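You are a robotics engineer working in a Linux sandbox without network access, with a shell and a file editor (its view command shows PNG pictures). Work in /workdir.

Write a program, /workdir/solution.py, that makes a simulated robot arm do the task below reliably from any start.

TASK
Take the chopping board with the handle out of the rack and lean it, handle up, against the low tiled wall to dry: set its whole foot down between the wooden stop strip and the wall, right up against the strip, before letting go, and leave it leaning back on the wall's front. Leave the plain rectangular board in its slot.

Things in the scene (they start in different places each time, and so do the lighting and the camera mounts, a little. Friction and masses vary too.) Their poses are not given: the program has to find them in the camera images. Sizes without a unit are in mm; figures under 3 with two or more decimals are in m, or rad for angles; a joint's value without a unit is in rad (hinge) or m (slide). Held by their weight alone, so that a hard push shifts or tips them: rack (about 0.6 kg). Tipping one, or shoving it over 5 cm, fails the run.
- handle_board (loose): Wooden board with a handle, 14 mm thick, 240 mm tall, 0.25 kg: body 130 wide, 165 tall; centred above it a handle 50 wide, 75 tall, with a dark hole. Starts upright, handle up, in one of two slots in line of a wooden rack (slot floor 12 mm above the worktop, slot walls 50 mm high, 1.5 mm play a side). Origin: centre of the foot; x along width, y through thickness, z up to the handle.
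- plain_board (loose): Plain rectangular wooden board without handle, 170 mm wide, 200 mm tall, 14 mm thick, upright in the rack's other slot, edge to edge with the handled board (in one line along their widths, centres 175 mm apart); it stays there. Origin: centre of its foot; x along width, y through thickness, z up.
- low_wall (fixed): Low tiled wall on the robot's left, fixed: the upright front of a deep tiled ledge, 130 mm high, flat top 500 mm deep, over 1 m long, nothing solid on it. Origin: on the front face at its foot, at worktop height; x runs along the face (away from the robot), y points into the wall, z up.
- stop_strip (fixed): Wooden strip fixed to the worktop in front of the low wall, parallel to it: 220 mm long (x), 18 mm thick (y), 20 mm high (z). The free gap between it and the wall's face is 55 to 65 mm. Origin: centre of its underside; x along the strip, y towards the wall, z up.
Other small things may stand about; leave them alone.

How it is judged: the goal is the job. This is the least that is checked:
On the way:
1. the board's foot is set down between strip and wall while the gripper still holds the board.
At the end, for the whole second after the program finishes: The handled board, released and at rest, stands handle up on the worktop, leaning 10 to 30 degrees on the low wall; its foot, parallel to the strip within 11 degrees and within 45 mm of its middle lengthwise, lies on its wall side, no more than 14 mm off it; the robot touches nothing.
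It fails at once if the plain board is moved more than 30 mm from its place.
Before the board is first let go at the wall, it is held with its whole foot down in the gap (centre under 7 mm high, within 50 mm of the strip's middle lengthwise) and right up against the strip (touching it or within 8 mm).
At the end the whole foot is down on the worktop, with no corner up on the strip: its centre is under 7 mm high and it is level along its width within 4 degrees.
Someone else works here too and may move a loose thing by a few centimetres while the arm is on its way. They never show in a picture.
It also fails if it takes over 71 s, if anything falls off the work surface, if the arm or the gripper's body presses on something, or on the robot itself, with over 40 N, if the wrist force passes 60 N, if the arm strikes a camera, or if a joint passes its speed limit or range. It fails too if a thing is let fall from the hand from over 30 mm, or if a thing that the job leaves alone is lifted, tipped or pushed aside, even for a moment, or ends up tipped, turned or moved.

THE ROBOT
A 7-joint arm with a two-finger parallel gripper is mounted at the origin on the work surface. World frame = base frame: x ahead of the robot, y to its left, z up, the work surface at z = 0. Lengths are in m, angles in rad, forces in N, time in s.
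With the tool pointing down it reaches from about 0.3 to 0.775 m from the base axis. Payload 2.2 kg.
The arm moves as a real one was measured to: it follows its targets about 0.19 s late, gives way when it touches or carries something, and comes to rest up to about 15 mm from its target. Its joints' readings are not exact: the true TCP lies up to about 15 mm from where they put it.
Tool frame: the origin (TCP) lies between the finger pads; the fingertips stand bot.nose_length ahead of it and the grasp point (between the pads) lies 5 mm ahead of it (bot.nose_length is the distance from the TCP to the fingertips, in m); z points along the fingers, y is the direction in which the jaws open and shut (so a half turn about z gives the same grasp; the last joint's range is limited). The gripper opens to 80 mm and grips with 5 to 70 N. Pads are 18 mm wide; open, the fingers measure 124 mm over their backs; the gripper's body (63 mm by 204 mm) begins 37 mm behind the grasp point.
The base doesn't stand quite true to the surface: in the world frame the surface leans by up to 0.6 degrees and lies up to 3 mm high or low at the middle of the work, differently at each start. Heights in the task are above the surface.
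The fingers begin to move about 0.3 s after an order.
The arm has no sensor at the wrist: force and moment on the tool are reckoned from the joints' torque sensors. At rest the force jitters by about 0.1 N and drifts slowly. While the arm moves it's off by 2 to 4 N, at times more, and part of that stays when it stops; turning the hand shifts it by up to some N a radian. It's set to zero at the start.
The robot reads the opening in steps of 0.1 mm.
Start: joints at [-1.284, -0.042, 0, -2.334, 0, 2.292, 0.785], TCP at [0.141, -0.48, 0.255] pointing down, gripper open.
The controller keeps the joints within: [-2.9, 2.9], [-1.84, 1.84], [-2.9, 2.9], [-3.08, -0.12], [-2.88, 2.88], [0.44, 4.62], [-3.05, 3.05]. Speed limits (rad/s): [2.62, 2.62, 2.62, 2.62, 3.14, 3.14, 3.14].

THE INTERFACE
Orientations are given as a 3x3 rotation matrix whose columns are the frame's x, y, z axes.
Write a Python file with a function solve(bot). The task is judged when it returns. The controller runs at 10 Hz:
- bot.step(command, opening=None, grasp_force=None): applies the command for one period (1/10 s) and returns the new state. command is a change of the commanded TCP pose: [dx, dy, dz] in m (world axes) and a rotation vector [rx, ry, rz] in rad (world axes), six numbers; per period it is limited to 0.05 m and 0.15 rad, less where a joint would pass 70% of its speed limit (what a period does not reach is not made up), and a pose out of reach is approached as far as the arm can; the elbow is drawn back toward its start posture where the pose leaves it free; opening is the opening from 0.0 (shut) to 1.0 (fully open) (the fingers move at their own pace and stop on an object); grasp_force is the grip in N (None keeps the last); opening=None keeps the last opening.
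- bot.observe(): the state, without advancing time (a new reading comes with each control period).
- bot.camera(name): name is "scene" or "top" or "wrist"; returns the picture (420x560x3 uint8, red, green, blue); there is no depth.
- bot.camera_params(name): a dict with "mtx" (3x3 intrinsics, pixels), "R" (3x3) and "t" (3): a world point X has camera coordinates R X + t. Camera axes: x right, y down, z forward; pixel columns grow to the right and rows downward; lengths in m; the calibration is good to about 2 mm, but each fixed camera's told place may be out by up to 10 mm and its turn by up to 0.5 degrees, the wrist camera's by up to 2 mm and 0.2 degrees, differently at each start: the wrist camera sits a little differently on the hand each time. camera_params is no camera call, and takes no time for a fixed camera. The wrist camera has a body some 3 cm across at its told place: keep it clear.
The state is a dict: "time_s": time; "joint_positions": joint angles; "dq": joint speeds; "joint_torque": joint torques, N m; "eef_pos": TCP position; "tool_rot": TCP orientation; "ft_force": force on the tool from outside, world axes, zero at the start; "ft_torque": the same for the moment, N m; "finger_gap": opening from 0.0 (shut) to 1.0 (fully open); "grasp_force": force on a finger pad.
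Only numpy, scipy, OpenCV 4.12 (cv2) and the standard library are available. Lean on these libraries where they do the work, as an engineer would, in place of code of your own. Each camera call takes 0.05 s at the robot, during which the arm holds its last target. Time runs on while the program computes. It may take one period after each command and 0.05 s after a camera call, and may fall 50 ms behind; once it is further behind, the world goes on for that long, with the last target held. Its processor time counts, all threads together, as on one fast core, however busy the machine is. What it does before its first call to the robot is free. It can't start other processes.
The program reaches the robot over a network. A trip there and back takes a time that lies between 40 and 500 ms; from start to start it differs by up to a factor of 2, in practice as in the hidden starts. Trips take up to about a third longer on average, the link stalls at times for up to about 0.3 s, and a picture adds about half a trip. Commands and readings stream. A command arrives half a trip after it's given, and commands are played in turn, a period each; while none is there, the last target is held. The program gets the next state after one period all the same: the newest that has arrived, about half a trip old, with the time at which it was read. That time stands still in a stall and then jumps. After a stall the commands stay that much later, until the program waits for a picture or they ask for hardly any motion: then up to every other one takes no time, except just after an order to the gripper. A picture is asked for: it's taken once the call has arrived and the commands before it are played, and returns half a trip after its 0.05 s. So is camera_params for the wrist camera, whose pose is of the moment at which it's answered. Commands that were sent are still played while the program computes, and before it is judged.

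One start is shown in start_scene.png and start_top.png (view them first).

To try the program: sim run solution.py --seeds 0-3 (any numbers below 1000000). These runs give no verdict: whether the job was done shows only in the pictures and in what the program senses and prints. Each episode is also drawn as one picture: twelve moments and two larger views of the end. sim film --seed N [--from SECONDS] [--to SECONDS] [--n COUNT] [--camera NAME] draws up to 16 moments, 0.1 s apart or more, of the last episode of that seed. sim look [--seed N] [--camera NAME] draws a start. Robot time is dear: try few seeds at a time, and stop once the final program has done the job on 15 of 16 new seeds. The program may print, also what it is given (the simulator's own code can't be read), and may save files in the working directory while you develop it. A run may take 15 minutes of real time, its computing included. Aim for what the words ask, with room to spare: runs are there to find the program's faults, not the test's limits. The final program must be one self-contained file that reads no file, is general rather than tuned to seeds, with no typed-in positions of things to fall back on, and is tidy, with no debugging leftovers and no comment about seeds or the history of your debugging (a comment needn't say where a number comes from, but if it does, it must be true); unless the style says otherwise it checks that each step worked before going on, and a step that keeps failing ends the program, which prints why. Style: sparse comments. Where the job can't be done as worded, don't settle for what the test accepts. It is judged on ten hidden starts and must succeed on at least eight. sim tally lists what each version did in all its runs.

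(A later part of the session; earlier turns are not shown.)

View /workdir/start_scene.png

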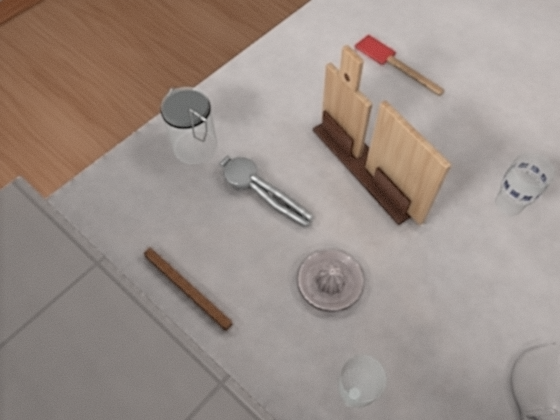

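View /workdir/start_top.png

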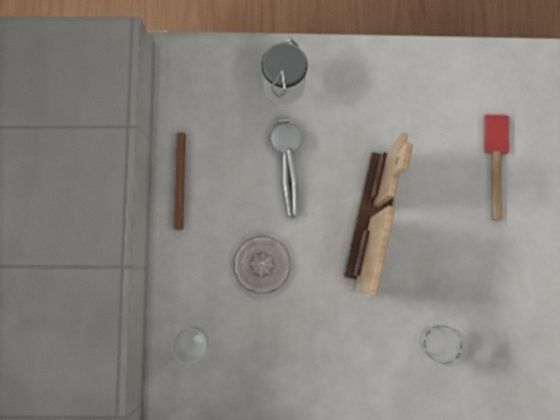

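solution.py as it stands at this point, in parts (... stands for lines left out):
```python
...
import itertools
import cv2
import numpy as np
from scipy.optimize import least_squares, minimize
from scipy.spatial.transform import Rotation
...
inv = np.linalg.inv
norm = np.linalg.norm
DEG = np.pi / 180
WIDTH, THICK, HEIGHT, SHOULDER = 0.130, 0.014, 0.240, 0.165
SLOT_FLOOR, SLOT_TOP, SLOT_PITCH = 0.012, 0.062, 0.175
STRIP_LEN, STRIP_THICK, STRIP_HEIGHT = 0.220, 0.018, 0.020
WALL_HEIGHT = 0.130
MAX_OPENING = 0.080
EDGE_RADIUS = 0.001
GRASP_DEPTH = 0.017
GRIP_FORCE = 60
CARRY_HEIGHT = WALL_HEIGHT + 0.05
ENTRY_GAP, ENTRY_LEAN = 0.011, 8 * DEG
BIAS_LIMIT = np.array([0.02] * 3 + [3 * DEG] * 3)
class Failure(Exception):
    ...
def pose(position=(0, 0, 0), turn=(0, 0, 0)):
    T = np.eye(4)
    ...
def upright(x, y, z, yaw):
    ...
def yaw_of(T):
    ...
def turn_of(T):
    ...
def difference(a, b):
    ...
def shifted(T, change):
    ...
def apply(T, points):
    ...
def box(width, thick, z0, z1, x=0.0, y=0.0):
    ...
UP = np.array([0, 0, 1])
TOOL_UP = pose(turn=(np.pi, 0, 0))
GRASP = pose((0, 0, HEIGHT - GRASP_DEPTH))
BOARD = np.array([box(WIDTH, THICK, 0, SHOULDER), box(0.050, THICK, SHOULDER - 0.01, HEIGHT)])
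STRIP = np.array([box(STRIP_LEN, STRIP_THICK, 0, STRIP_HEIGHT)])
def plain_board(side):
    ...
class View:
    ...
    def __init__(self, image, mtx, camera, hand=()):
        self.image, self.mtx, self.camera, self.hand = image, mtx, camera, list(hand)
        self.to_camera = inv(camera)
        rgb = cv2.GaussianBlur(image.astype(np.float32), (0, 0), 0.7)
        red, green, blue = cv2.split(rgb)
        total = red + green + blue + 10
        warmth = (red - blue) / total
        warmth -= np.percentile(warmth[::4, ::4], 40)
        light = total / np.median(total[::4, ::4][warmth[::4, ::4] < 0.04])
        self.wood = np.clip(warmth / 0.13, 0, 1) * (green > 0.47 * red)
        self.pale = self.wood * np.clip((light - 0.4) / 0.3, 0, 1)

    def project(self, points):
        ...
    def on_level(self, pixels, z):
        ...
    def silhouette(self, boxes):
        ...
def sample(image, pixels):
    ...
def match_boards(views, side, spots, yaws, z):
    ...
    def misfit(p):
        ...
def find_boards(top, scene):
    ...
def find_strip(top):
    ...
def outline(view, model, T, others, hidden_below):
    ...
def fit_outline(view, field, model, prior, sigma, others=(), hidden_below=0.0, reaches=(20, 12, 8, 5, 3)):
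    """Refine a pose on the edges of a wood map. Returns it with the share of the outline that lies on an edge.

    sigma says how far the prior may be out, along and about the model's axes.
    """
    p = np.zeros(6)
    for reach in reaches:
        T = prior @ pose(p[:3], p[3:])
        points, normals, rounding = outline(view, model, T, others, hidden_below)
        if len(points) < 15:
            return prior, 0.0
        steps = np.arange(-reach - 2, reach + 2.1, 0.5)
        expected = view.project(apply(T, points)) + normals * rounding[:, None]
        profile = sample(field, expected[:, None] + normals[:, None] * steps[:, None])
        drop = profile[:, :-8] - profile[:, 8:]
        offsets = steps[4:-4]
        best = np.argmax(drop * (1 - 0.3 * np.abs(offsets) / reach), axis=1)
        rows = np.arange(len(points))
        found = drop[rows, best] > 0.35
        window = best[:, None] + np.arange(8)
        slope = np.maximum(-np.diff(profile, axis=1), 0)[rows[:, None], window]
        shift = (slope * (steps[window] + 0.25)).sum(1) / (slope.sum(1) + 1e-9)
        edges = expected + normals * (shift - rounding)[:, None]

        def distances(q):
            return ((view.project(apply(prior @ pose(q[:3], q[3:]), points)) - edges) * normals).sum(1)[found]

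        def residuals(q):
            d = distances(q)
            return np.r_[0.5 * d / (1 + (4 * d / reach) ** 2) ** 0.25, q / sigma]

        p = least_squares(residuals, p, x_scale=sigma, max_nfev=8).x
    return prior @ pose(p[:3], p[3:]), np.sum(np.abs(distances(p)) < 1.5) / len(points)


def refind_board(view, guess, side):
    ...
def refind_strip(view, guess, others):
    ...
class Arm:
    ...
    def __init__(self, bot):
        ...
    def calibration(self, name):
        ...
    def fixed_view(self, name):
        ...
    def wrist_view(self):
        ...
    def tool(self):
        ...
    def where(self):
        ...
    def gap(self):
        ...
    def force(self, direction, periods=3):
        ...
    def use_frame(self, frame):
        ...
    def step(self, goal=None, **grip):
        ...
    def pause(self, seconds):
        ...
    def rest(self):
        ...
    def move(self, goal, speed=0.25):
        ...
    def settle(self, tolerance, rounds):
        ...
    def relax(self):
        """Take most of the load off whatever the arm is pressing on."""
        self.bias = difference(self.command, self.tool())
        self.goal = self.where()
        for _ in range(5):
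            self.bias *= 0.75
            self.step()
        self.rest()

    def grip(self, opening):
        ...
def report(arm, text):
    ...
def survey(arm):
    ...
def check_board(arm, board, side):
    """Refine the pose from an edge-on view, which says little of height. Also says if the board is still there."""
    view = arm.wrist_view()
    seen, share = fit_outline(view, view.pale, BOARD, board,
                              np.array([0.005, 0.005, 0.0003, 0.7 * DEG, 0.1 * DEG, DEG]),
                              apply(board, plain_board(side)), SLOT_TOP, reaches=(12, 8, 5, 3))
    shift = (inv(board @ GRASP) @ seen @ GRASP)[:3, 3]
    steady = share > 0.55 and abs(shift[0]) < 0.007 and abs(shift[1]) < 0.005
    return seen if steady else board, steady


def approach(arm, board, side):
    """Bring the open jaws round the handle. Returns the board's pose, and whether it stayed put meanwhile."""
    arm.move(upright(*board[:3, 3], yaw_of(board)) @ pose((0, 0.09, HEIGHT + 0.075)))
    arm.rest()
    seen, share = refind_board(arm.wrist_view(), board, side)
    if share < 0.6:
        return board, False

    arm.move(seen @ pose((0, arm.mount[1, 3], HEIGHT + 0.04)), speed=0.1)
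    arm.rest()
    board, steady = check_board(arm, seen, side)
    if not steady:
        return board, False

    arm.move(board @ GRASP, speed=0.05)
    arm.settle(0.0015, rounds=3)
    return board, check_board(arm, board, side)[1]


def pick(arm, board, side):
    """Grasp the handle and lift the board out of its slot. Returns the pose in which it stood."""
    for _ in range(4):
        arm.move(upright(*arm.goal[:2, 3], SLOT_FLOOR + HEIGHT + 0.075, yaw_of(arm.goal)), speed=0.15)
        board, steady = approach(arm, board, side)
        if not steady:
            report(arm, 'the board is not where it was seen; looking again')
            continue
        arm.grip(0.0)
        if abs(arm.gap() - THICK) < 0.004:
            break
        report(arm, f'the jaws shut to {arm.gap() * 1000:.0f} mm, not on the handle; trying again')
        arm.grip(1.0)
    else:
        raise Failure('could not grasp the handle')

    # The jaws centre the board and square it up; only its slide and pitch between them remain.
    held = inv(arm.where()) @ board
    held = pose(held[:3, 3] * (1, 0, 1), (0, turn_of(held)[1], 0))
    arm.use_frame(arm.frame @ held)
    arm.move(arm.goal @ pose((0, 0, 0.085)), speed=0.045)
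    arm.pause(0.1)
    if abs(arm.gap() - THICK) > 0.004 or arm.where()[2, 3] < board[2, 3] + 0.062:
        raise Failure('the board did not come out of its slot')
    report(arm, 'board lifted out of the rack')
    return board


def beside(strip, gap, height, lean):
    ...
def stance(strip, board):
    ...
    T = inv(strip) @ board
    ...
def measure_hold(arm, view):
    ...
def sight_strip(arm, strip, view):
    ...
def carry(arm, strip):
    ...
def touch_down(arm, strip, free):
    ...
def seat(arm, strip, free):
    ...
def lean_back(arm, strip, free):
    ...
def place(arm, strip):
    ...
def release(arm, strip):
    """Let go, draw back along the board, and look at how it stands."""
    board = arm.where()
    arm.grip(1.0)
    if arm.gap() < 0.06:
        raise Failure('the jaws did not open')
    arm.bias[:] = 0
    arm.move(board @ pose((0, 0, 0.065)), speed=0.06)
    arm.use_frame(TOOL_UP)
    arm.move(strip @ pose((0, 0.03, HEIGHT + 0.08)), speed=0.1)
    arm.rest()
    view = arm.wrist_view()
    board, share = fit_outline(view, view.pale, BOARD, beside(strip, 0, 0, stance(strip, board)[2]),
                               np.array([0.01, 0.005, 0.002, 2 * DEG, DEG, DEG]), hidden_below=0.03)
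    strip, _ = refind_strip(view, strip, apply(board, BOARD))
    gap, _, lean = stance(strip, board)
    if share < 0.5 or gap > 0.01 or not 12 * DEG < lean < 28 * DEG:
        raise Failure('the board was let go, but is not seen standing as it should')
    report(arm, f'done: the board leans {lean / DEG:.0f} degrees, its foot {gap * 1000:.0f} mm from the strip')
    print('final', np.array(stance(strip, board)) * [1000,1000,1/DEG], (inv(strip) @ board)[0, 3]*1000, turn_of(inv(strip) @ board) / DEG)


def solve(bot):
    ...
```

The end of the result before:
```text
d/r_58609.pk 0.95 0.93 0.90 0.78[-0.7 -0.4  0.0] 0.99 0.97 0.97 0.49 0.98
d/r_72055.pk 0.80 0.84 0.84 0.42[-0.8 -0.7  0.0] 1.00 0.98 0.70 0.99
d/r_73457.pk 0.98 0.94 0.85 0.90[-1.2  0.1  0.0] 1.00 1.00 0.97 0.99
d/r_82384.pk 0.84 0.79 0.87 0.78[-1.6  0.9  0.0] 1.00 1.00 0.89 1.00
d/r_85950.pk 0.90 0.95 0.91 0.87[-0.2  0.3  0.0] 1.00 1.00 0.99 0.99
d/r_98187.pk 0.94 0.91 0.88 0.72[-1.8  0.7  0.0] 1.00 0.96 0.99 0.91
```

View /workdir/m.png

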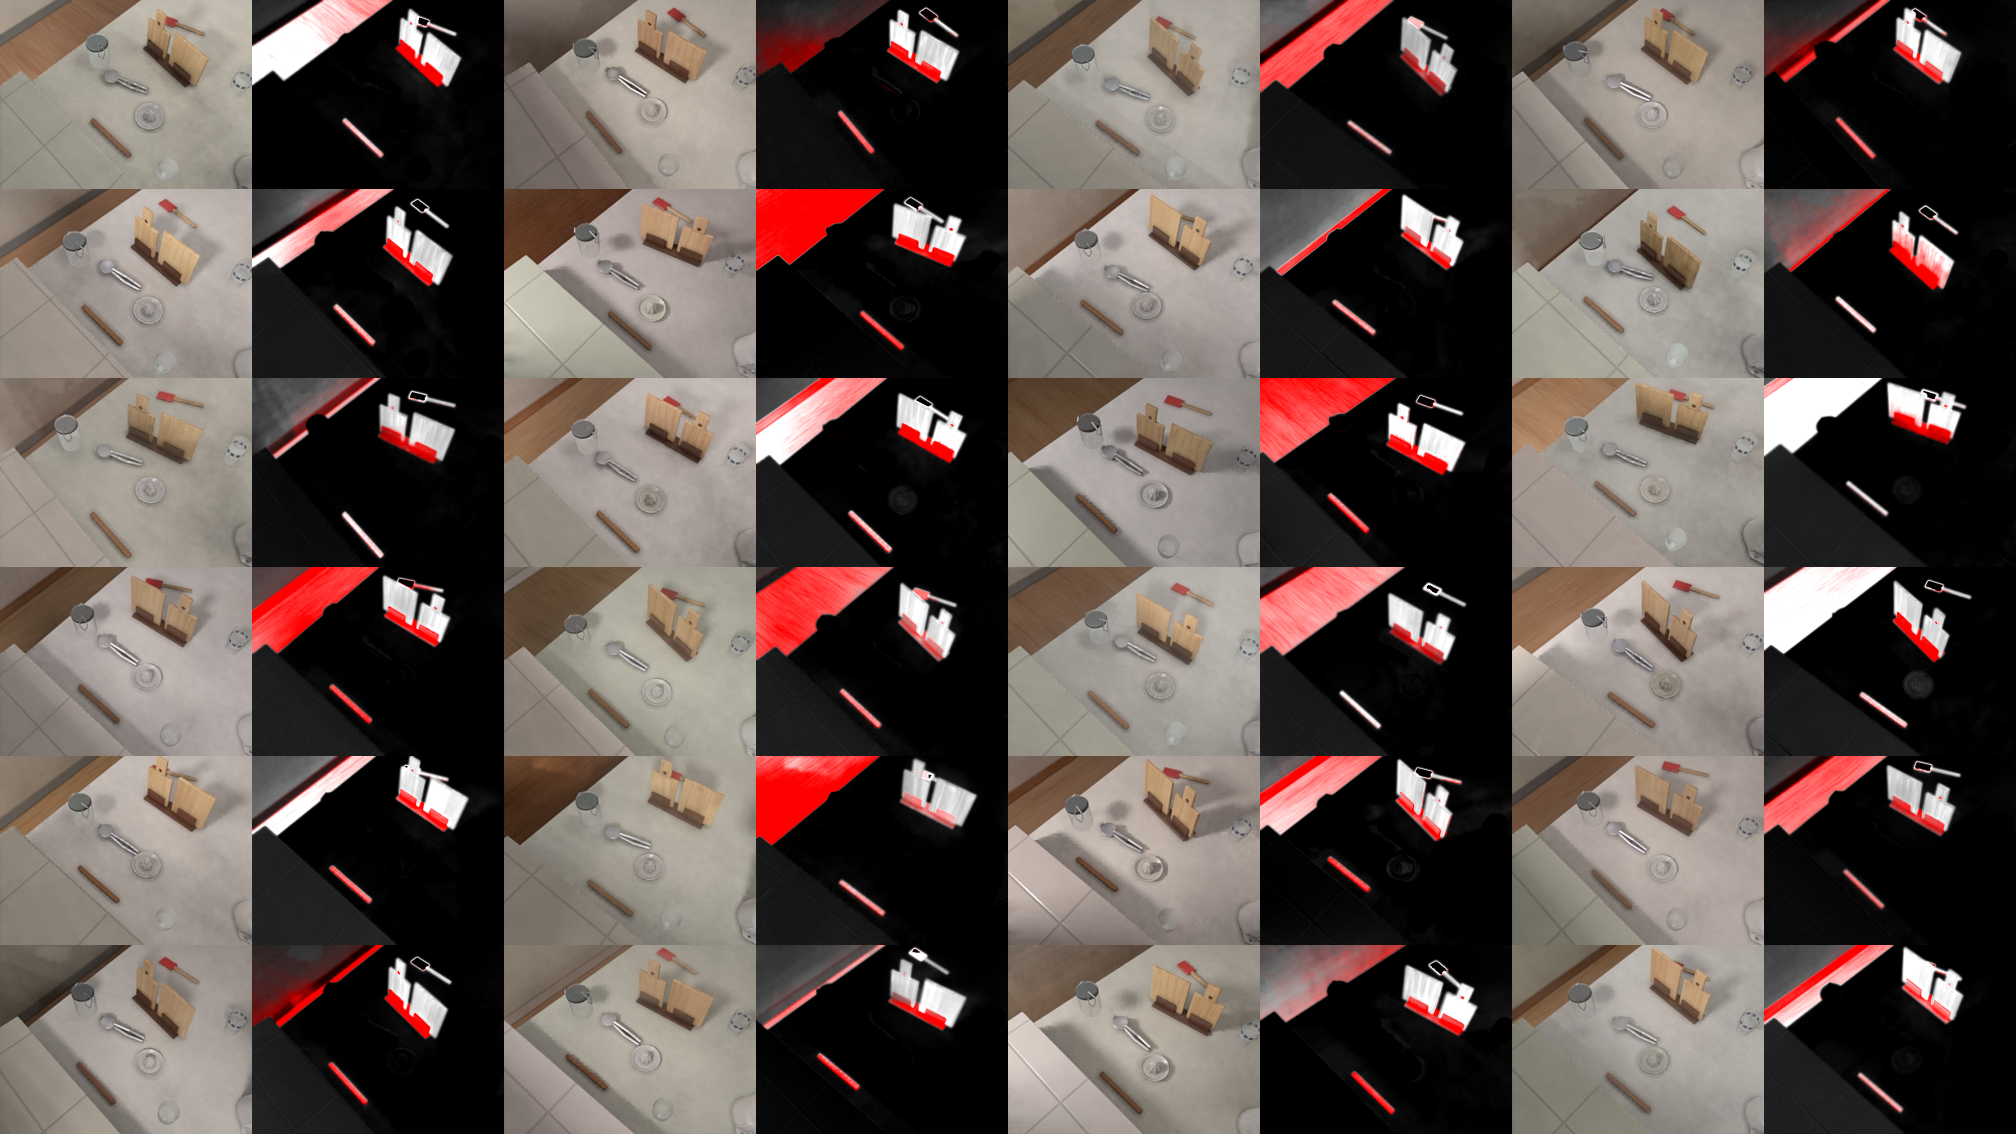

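```bash
cd /workdir; cat solution.py wrap.py > dev.py; sim run dev.py --seeds 22,25,27,37
```

```text
seed 22: ran (46.23 s, 0.09 s of it while the program computed)
  peaks (forces smoothed over 0.04 s; joint_speed as a share of its limit): {'wrist_N': 7.43, 'joint_speed': 0.23}
  printed:
       fit   5.3 board 0.85 [ 439.  -144.7   13.7] [ -0.9  -1.2 -12.3] top [ 434.9 -140.8  233.7]
       fit   7.5 board 0.98 [ 438.4 -143.3   13.7] [ -0.8  -1.2 -12.2] top [ 434.2 -139.7  233.6]
       fit  10.5 board 0.62 [ 435.1 -141.2   13.6] [ -0.8  -1.2 -12.6] top [ 430.9 -137.7  233.5]
     14.2 s  board lifted out of the rack
       fit  18.5 board 0.73 [488.1 290.5 172. ] [ 0.7 -1.2  2.2] top [483.4 287.9 391.9]
       fit  18.5 strip 1.00 [516.6 256.4  -0.1] [ 0.  -1.3  2.1] top [516.6 256.4  -0.1]
       fit  22.2 strip 0.99 [513.8 257.9   0.9] [ 0.  -1.2  2.2] top [513.8 257.9   0.9]
    touch [5.4 1.2 8.7] -0.005000000000000007 5.710735380081029
    slid [0.9 8.7 9. ] -0.00699999999999991 0.020499999999999997
    touch [-1.1  1.3  9.7] -0.008500000000000014 7.615529555295503
    wall [-7.3  2.5 19.8] -4.177878886392042
    relaxed [-7.7  2.6 19.9]
     39.0 s  foot down against the strip, board on the wall
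       fit  44.1 board 0.78 [511.7 273.    0.6] [-18.1  -1.9   1.6] top [503.6 341.3 209.5]
       fit  44.1 strip 0.99 [514.1 257.5   0.8] [ 0.  -1.2  2.5] top [514.1 257.5   0.8]
     44.1 s  done: the board leans 18 degrees, its foot -0 mm from the strip
    final [-0.  -2.4 18.1] -1.7681672699758622 [-18.1  -0.3  -0.7]
    end 44.075 trip 0.2584
    d/r_46594.pk
seed 25: ran (50.93 s, 0.07 s of it while the program computed)
  peaks (forces smoothed over 0.04 s; joint_speed as a share of its limit): {'wrist_N': 7.37, 'joint_speed': 0.21}
  printed:
       fit   5.8 board 0.84 [ 442.3 -237.4   19.7] [-1.2 -0.5 12.5] top [ 439.7 -232.9  239.6]
       fit   8.1 board 0.67 [ 441.3 -235.1   19.5] [-0.8 -0.5 11.3] top [ 439.1 -232.2  239.5]
       fit  11.2 board 0.71 [ 437.1 -233.8   19.4] [-0.3 -0.4 12.4] top [ 435.4 -233.   239.4]
     15.0 s  board lifted out of the rack
       fit  19.7 board 0.79 [399.7 263.9 171.6] [ 0.2  0.  -1.3] top [399.8 263.3 391.6]
       fit  19.7 strip 1.00 [433.8 233.    4.2] [-0.  -0.4 -1.7] top [433.8 233.    4.2]
       fit  24.2 strip 1.00 [431.2 235.3   3. ] [-0.  -0.4 -1.7] top [431.2 235.3   3. ]
    touch [11.9  2.6  7.9] -0.009000000000000011 6.395537262262562
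    slid [ 0.4 10.   9.3] -0.010599999999999936 0.01949999999999999
    touch [-0.7  2.6 10. ] -0.010500000000000027 4.888727107306126
    wall [-7.8  4.7 23. ] -3.359006387999366
    relaxed [-8.2  4.8 23.1]
     43.6 s  foot down against the strip, board on the wall
       fit  48.6 board 0.81 [437.6 248.9   5.5] [-21.4  -0.9  -2.2] top [435.7 329.3 210.3]
       fit  48.6 strip 0.99 [431.8 234.5   3.3] [-0.  -0.4 -1.5] top [431.8 234.5   3.3]
     48.6 s  done: the board leans 21 degrees, its foot -1 mm from the strip
    final [-1.  -0.4 21.4] 5.3793749090735865 [-21.4  -0.8  -0.6]
    end 48.625 trip 0.275
    d/r_82941.pk
seed 27: ran (50.83 s, 0.07 s of it while the program computed)
  peaks (forces smoothed over 0.04 s; joint_speed as a share of its limit): {'wrist_N': 6.53, 'joint_speed': 0.26}
  printed:
       fit   6.7 board 0.92 [ 626.2 -112.1   23.4] [-1.2 -1.  -8.8] top [ 622.7 -107.   243.3]
       fit   8.8 board 0.88 [ 626.6 -110.2   23.3] [-0.1 -1.1 -9.8] top [ 622.3 -109.6  243.3]
       fit  12.1 board 0.90 [ 624.8 -110.6   23.2] [ 0.1 -1.1 -8.1] top [ 620.4 -110.8  243.2]
     15.8 s  board lifted out of the rack
       fit  20.5 board 0.94 [575.2 291.4 171. ] [-0.1 -1.3 -2.1] top [570.1 291.9 391. ]
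       fit  20.5 strip 1.00 [592.9 259.1   8. ] [-0.  -1.1 -2.4] top [592.9 259.1   8. ]
       fit  24.9 strip 0.98 [589.9 261.    5.6] [-0.  -1.1 -2.4] top [589.9 261.    5.6]
    touch [9.8 8.1 8.3] -0.0040000000000000036 6.111889289935037
    slid [ 2.  15.9  9. ] -0.015099999999999992 0.0245
    touch [0.1 8.3 9.6] -0.0025000000000000204 6.5810040560691805
    wall [-8.6 11.6 21.1] -3.26332722411417
    relaxed [-8.8 11.8 21.2]
     43.3 s  foot down against the strip, board on the wall
       fit  48.4 board 0.92 [593.9 275.2   7.4] [-19.   -2.1  -3.2] top [588.1 346.9 215.3]
       fit  48.4 strip 0.99 [590.  260.7   7. ] [-0.  -1.1 -2.2] top [590.  260.7   7. ]
     48.4 s  done: the board leans 19 degrees, its foot -1 mm from the strip
    final [-1. -2. 19.] 3.3332579045594057 [-19.   -1.3  -0.8]
    end 48.4417 trip 0.2916
    d/r_95341.pk
seed 37: ran (61.22 s, 0.14 s of it while the program computed)
  peaks (forces smoothed over 0.04 s; joint_speed as a share of its limit): {'wrist_N': 7.49, 'joint_speed': 0.22}
  printed:
       fit   5.7 board 0.66 [ 619.1 -232.2   16.7] [-1.4 -1.   5.9] top [ 615.1 -226.9  236.6]
       fit   8.0 board 0.79 [ 618.5 -230.6   16.8] [-1.6 -1.   5.8] top [ 614.4 -224.6  236.6]
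       fit  11.2 board 0.47 [ 614.7 -228.9   16.7] [-1.3 -1.   6.3] top [ 610.7 -224.1  236.6]
     11.2 s  the board is not where it was seen; looking again
       fit  13.8 board 0.62 [ 616.4 -229.3   19.7] [-1.2 -0.3  4.4] top [ 614.9 -224.7  239.6]
       fit  16.0 board 0.86 [ 616.4 -229.7   19.7] [-1.4 -0.3  5.4] top [ 614.8 -224.3  239.7]
       fit  20.8 board 0.60 [ 614.1 -229.5   19.7] [-1.2 -0.3  7. ] top [ 612.6 -224.9  239.7]
     24.5 s  board lifted out of the rack
       fit  29.9 board 0.80 [470.2 326.4 171.1] [-0.4  0.3  3.4] top [471.3 327.7 391.1]
       fit  29.9 strip 0.98 [494.7 297.8   3.3] [ 0.  -0.3  2.7] top [494.7 297.8   3.3]
       fit  34.4 strip 0.97 [491.5 299.1  -0.2] [ 0.1 -0.3  2.9] top [491.5 299.1  -0.2]
    touch [10.8  2.   8.2] -0.008000000000000007 6.605525142506945
    slid [ 0.5 10.5  9.3] -0.011500000000000104 0.018999999999999993
    touch [-0.8  2.   9.9] -0.013000000000000025 6.589857825893441
    wall [-7.1  4.5 22.4] -3.3967058396348184
    relaxed [-7.5  4.7 22.5]
     53.5 s  foot down against the strip, board on the wall
       fit  58.8 board 0.87 [497.4 313.3  -0.3] [-21.   -2.3   2.1] top [487.1 391.9 204.9]
       fit  58.8 strip 0.91 [492.  298.6   1.3] [ 0.1 -0.3  2.8] top [492.  298.6   1.3]
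     58.8 s  done: the board leans 21 degrees, its foot -1 mm from the strip
    final [-1.1 -4.2 21.1] 6.055692308983618 [-21.1  -1.5  -0.7]
    end 58.7917 trip 0.275
    d/r_91732.pk
seed 22 drawn, picture: /workdir/pics/film_21_22.png
seed 25 drawn, picture: /workdir/pics/film_21_25.png
seed 27 drawn, picture: /workdir/pics/film_21_27.png
seed 37 drawn, picture: /workdir/pics/film_21_37.png
4 run
```

```bash
cd /workdir; cat > t6.py <<'E'
import pickle,sys
from solution import *
o=[]
for f,ks in (('91732',(0,2,3,5)),('46594',(0,2)),('82941',(1,2))):
  L=pickle.load(open(f'd/r_{f}.pk','rb'))
  for k in ks:
    F=L['fits'][k]; v=View(F['image'],F['mtx'],F['camera'],F['hand'])
    im=v.image[...,::-1].copy(); m=np.uint8(255*np.dstack([v.pale]*3))
    p,n,r=outline(v,F['model'],F['T'],F['others'],F['hb'])
    for e in v.project(apply(F['T'],p))+n*r[:,None]: m[int(e[1]+.5),int(e[0]+.5)]=(0,0,255)
    x=280 if len(F['reaches'])==5 else 150
    o.append(cv2.resize(np.hstack([im[60:,x:x+200],m[60:,x:x+200]]),None,fx=1.25,fy=1.25))
cv2.imwrite('m.png',np.vstack([np.hstack(o[k:k+4]) for k in (0,4)]))
E
python3 t6.py
```

View /workdir/m.png

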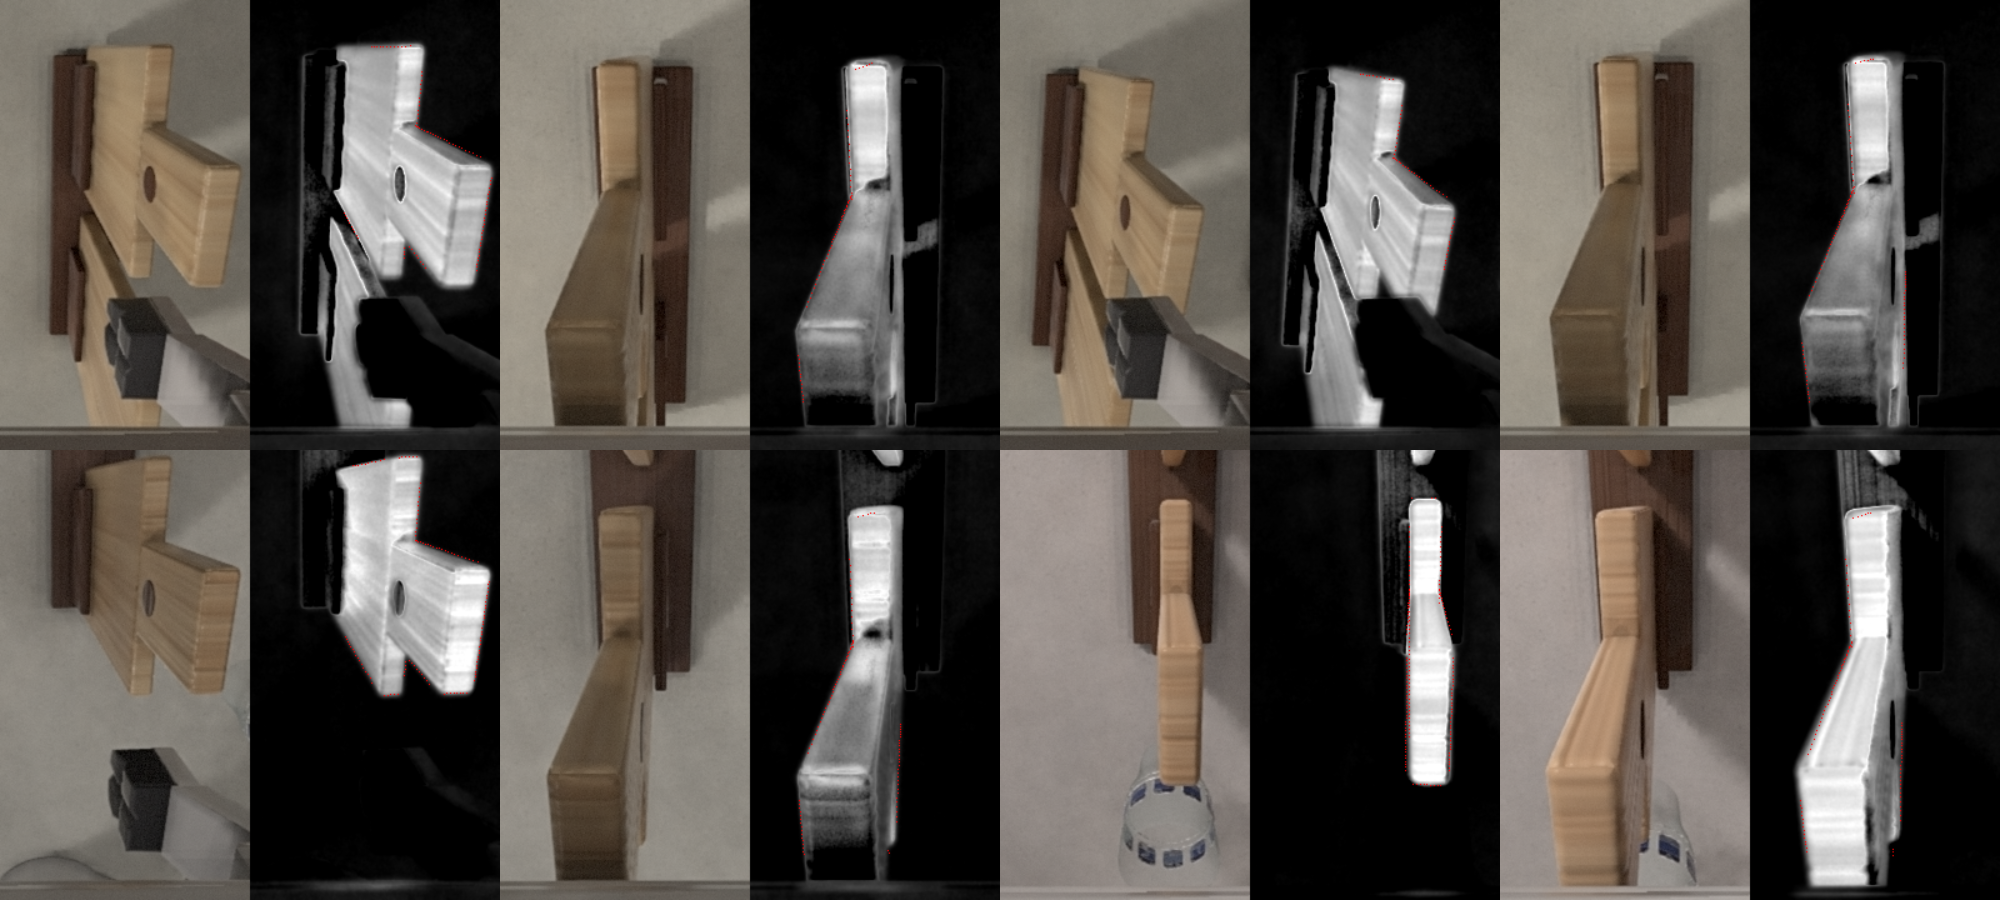

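```bash
cd /workdir; cp solution.py base.py; cat > t7.py <<'E'
import pickle,glob,types
import numpy as np
np.set_printoptions(precision=1,suppress=True,linewidth=200,floatmode='fixed')
src=open('base.py').read()
tol=[("np.sum(np.abs(distances(p)) < 1.5)","np.sum(np.abs(distances(p)) < 1 + rounding[found] / 2)"),("drop[rows, best] > 0.35","drop[rows, best] > 0.25")]
hue=[("self.pale = self.wood * np.clip((light - 0.4) / 0.3, 0, 1)","""yellow = (green - blue) / total
        yellow -= np.median(yellow[::4, ::4][warmth[::4, ::4] < 0.04])
        hue = yellow / np.maximum(warmth, 0.03); self.hue=hue; self.light=light
        self.pale = self.wood * np.clip((light + hue - 0.75) / 0.3, 0, 1)""")]
for name,rep in (('base',[]),('tol',tol),('hue',tol+hue)):
    s=src
    for a,b in rep: assert a in s; s=s.replace(a,b)
    m=types.ModuleType('m'); exec(s,m.__dict__); print(name); o=[]
    for f in sorted(glob.glob('d/r_*.pk')):
        L=pickle.load(open(f,'rb')); out=[]; bad=[]
        for k,F in enumerate(L['fits']):
            v=m.View(F['image'],F['mtx'],F['camera'],F['hand']); b=len(F['model'])>1
            if not b: continue
            T,q=m.fit_outline(v,v.pale,F['model'],F['prior'],F['sigma'],F['others'],F['hb'],F['reaches'])
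            out.append('%.2f'%q)
            if k==0: out.append('z%.1f'%(T[2,3]*1000))
            if k in(1,2):
                out.append('y%.1f'%((m.inv(F['prior']@m.GRASP)@T@m.GRASP)[1,3]*1000))
                for d in ((.03,0),(-.03,0),(0,.012),(0,-.012),(0,.02),(0,-.02)):
                    P=F['T']@m.pose((*d,0)); T,q=m.fit_outline(v,v.pale,m.BOARD,P,F['sigma'],m.apply(P@m.inv(F['T']),F['others']),F['hb'],F['reaches'])
                    sh=(m.inv(P@m.GRASP)@T@m.GRASP)[:3,3]
                    if abs(sh[0])<.007 and abs(sh[1])<.005: bad.append(q)
            if k in(0,2) and name=='hue': o.append(np.uint8(255*v.pale[40:,(280 if k==0 else 150):][:,:200]))
        print(' ',f,*out,'bad %.2f'%max(bad+[0]))
import cv2
cv2.imwrite('m.png',np.vstack([np.hstack(o[k:k+10]) for k in (0,10)]))
E
python3 t7.py
```

View /workdir/m.png

```text
base
  d/r_46594.pk 0.85 z13.7 0.98 y1.0 0.62 y1.2 0.73 0.78 bad 0.16
  d/r_58609.pk 0.95 z17.2 0.93 y0.4 0.90 y1.4 0.84 0.49 bad 0.35
  d/r_72055.pk 0.80 z12.9 0.84 y-0.0 0.84 y0.7 0.44 0.70 bad 0.32
  d/r_73457.pk 0.98 z16.0 0.94 y1.6 0.85 y1.2 0.93 0.97 bad 0.50
  d/r_82384.pk 0.84 z17.1 0.79 y0.7 0.87 y1.2 0.78 0.89 bad 0.32
  d/r_82941.pk 0.84 z19.7 0.67 y0.8 0.71 y-0.0 0.79 0.81 bad 0.24
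  d/r_85950.pk 0.90 z9.9 0.95 y1.1 0.91 y2.2 0.90 0.99 bad 0.31
  d/r_91732.pk 0.66 z16.7 0.79 y2.4 0.47 y0.9 0.62 0.86 0.60 0.80 0.87 bad 0.36
  d/r_95341.pk 0.92 z23.4 0.88 y-2.7 0.90 y-1.5 0.94 0.92 bad 0.43
  d/r_98187.pk 0.94 z12.2 0.91 y0.9 0.88 y2.0 0.71 0.99 bad 0.31
tol
  d/r_46594.pk 0.99 z13.0 0.99 y1.0 0.78 y1.3 0.81 0.99 bad 0.27
  d/r_58609.pk 1.00 z17.3 0.95 y0.4 0.92 y1.4 0.96 0.63 bad 0.46
  d/r_72055.pk 0.99 z12.4 0.88 y-0.0 0.89 y0.7 0.79 0.99 bad 0.35
  d/r_73457.pk 0.99 z15.9 0.96 y1.5 0.92 y1.3 0.96 0.99 bad 0.61
  d/r_82384.pk 0.99 z17.1 0.84 y0.7 0.94 y1.2 0.91 0.94 bad 0.45
  d/r_82941.pk 0.99 z19.8 0.84 y0.8 0.84 y-0.0 0.99 0.99 bad 0.22
  d/r_85950.pk 0.90 z9.9 0.97 y1.1 0.93 y2.3 0.91 1.00 bad 0.41
  d/r_91732.pk 0.98 z16.1 0.86 y2.5 0.90 y1.1 0.98 0.91 0.87 0.81 0.99 bad 0.47
  d/r_95341.pk 0.95 z23.4 0.94 y-2.7 0.95 y-1.5 0.94 0.97 bad 0.47
  d/r_98187.pk 0.96 z12.2 0.99 y0.9 0.92 y2.1 0.71 0.99 bad 0.37
hue
  d/r_46594.pk 1.00 z13.5 0.97 y1.0 0.78 y1.1 0.79 0.97 bad 0.53
  d/r_58609.pk 0.99 z17.1 0.97 y0.4 0.91 y1.3 0.94 0.61 bad 0.48
  d/r_72055.pk 1.00 z13.5 0.87 y-0.2 0.86 y0.6 0.91 0.97 bad 0.70
  d/r_73457.pk 0.99 z16.1 0.96 y1.6 0.95 y1.3 0.97 0.98 bad 0.64
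  d/r_82384.pk 1.00 z18.2 0.96 y0.7 0.94 y1.3 0.93 0.97 bad 0.52
  d/r_82941.pk 0.99 z21.0 0.96 y0.4 0.84 y0.1 0.99 0.99 bad 0.40
  d/r_85950.pk 0.90 z9.7 0.95 y1.1 0.91 y2.1 0.91 0.99 bad 0.62
  d/r_91732.pk 0.93 z16.3 0.97 y2.5 0.87 y0.9 1.00 0.95 0.91 0.83 0.97 bad 0.68
  d/r_95341.pk 1.00 z25.4 0.97 y-2.5 1.00 y-1.8 0.97 1.00 bad 0.47
  d/r_98187.pk 0.88 z11.3 0.94 y1.0 0.92 y1.8 0.71 0.98 bad 0.71
```

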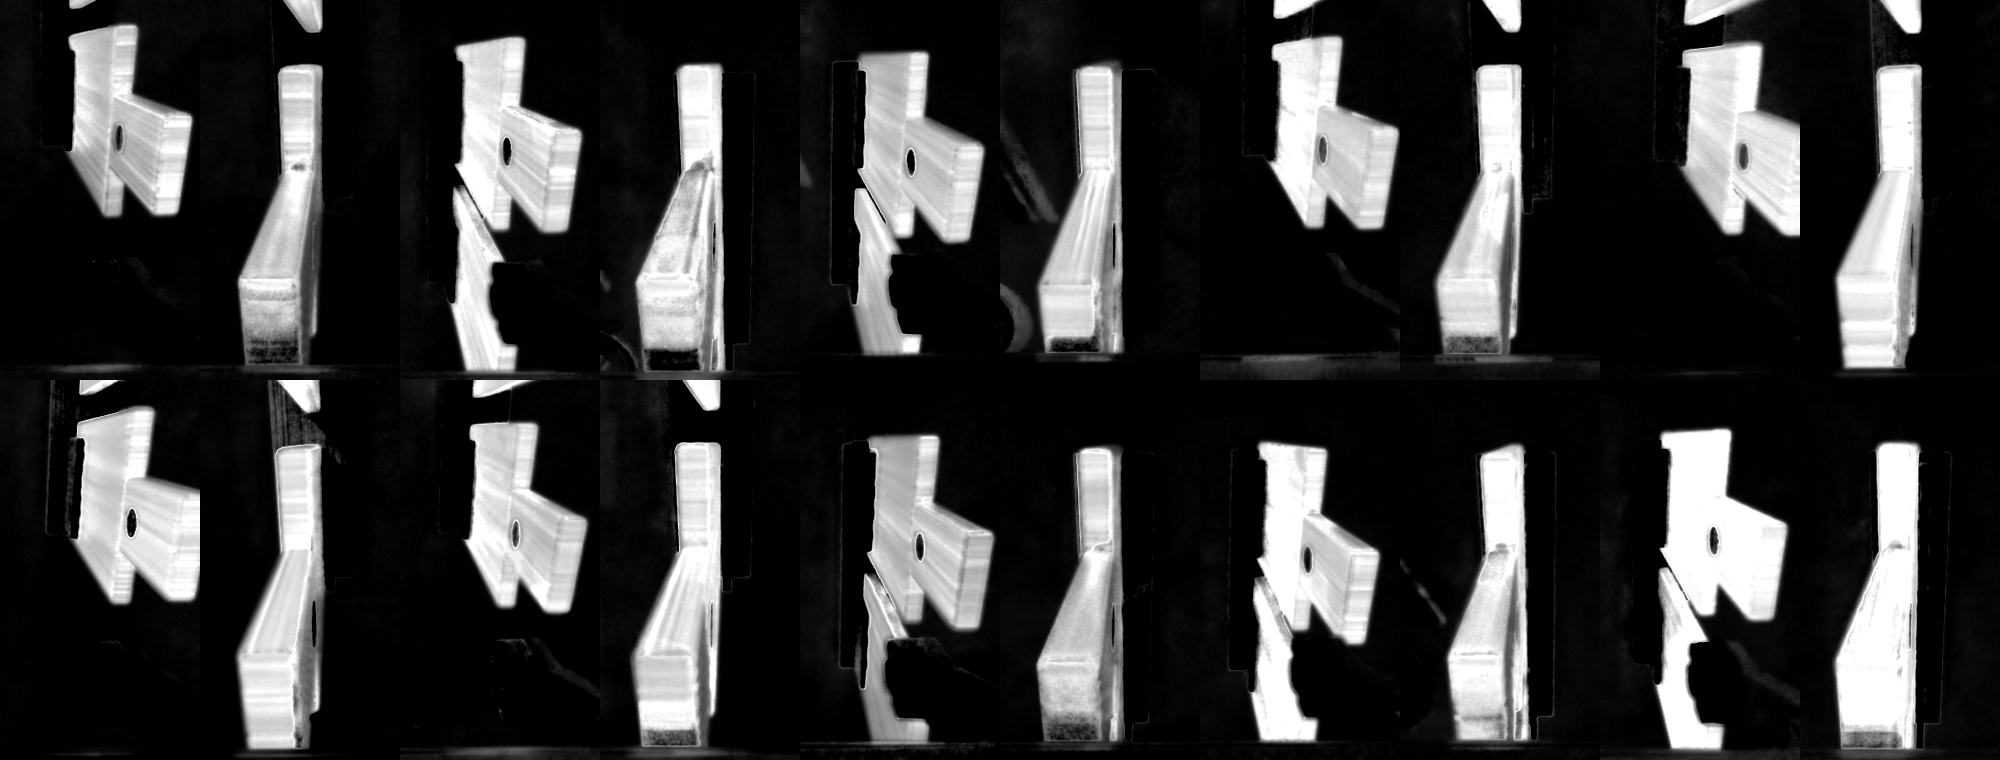

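```bash
cd /workdir; python3 - <<'E'
import re
s=open('solution.py').read()
def R(a,b):
    global s
    assert a in s,a
    s=s.replace(a,b)
R("np.sum(np.abs(distances(p)) < 1.5)","np.sum(np.abs(distances(p)) < 1 + rounding[found] / 2)")
R("drop[rows, best] > 0.35","drop[rows, best] > 0.25")
R("steady = share > 0.55","steady = share > 0.62")
R("pose((0, 0.09, HEIGHT + 0.075))","pose((-0.015, 0.08, HEIGHT + 0.075))")
R('''    if share < 0.6:
        return board, False
''','''    if share < 0.7 or norm(seen[:2, 3] - board[:2, 3]) > 0.035:
        return upright(*seen[:2, 3], SLOT_FLOOR, yaw_of(seen)) if share > 0.3 else board, False
''')
R("    for _ in range(4):\n        arm.move(upright","    for _ in range(5):\n        arm.move(upright")
s=re.sub(r"^ *print\('(touch|slid|wall|relaxed|final)'.*\n","",s,flags=re.M)
R("its foot {gap * 1000:.0f} mm","its foot {max(gap, 0) * 1000:.0f} mm")
open('solution.py','w').write(s)
E
cat > jog.py <<'E'

_sv=survey; _cb=check_board; _n=[0]
def survey(arm):
    b,side,st=_sv(arm); k=int(abs(b[0,3])*1e4)%2
    return b@pose((0.035,0.04,0) if side>0 else (-0.03,-0.045,0),(0,0,0.15*side)),side,st
def check_board(arm,board,side):
    _n[0]+=1
    if _n[0]==2: board=board@pose((0.0,0.02,0) if side>0 else (0.025,0,0))
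    return _cb(arm,board,side)
E
cat solution.py wrap.py jog.py > dev.py; sim run dev.py --seeds 6-7
```

```text
seed 6: ran (65.36 s, 0.07 s of it while the program computed)
  peaks (forces smoothed over 0.04 s; joint_speed as a share of its limit): {'wrist_N': 8.16, 'joint_speed': 0.25}
  printed:
       fit   6.3 board 0.84 [ 649.6 -224.    20.8] [-1.6 -0.2  8.9] top [ 648.4 -217.9  240.7]
      6.3 s  the board is not where it was seen; looking again
       fit   9.0 board 0.99 [ 650.9 -222.5   18.1] [-0.6 -0.8 10.5] top [ 647.6 -220.5  238.1]
       fit  11.2 board 0.91 [ 650.9 -222.7   18.2] [-0.9 -0.8 10.4] top [ 647.4 -219.5  238.1]
       fit  14.4 board 0.34 [ 669.8 -217.4   18.4] [-0.8 -0.8 10.2] top [ 666.4 -214.5  238.4]
     14.4 s  the board is not where it was seen; looking again
       fit  17.4 board 0.98 [ 651.  -222.7   18.3] [-0.5 -0.8 10.5] top [ 647.7 -221.   238.2]
       fit  19.6 board 0.96 [ 650.9 -221.8   18.4] [-0.8 -0.9 10.3] top [ 647.4 -219.1  238.3]
       fit  23.0 board 0.90 [ 647.  -222.5   18.3] [-1.  -0.9 11. ] top [ 643.3 -218.9  238.2]
     26.9 s  board lifted out of the rack
       fit  32.2 board 0.75 [578.8 294.7 171.6] [-0.2 -1.2 -1.2] top [574.4 295.4 391.5]
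       fit  32.2 strip 1.00 [602.1 263.1  11.2] [ 0.  -0.8 -1.7] top [602.1 263.1  11.2]
       fit  36.8 strip 1.00 [599.1 266.   13. ] [ 0.  -0.8 -1.6] top [599.1 266.   13. ]
     57.6 s  foot down against the strip, board on the wall
       fit  62.9 board 0.93 [600.6 280.9   9.3] [-18.9  -1.   -2.7] top [598.7 352.  217.5]
       fit  62.9 strip 0.99 [600.  264.5  10.9] [ 0.  -0.8 -1.6] top [600.  264.5  10.9]
     62.9 s  done: the board leans 19 degrees, its foot 1 mm from the strip
    end 62.8917 trip 0.33330000000000004
    d/r_98873.pk
seed 7: ran (59.08 s, 0.06 s of it while the program computed)
  peaks (forces smoothed over 0.04 s; joint_speed as a share of its limit): {'wrist_N': 8.38, 'joint_speed': 0.25}
  printed:
       fit   5.4 board 1.00 [ 487.6 -167.8   14.1] [ 0.2 -2.  -5.3] top [ 479.9 -168.2  234. ]
      5.4 s  the board is not where it was seen; looking again
       fit   7.5 board 0.90 [ 484.8 -169.2   12.3] [-0.2 -1.4 -5.5] top [ 479.3 -168.2  232.2]
       fit   9.4 board 0.96 [ 483.4 -167.    12.3] [-0.2 -1.4 -6. ] top [ 477.9 -166.1  232.3]
       fit  12.4 board 0.16 [ 484.9 -148.9   12.3] [-0.2 -1.4 -6. ] top [ 479.5 -147.8  232.2]
     12.4 s  the board is not where it was seen; looking again
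       fit  14.9 board 0.90 [ 484.6 -169.5   13.6] [-0.4 -1.4 -5.4] top [ 479.4 -167.6  233.6]
       fit  16.8 board 0.97 [ 484.2 -166.5   13.6] [-0.1 -1.4 -5.8] top [ 478.9 -166.   233.5]
       fit  21.1 board 0.96 [ 481.3 -166.4   13.6] [-0.4 -1.4 -5.9] top [ 476.1 -164.4  233.5]
     24.8 s  board lifted out of the rack
       fit  29.7 board 0.97 [459.  361.2 172. ] [ 0.4 -1.3 -3.1] top [453.8 360.  392. ]
       fit  29.7 strip 1.00 [482.2 329.1   4.6] [-0.  -1.4 -3.5] top [482.2 329.1   4.6]
       fit  34.0 strip 0.92 [479.8 330.6   6.1] [-0.1 -1.4 -3.7] top [479.8 330.6   6.1]
     51.9 s  foot down against the strip, board on the wall
       fit  56.9 board 0.99 [485.3 344.5   7.8] [-18.   -1.7  -4.1] top [481.5 412.7 216.9]
       fit  56.9 strip 0.95 [480.  330.    6.1] [-0.1 -1.3 -3.6] top [480.  330.    6.1]
     56.9 s  done: the board leans 18 degrees, its foot 0 mm from the strip
    end 56.9167 trip 0.2
    d/r_24114.pk
seed 6 drawn, picture: /workdir/pics/film_23_6.png
seed 7 drawn, picture: /workdir/pics/film_23_7.png
2 run
```

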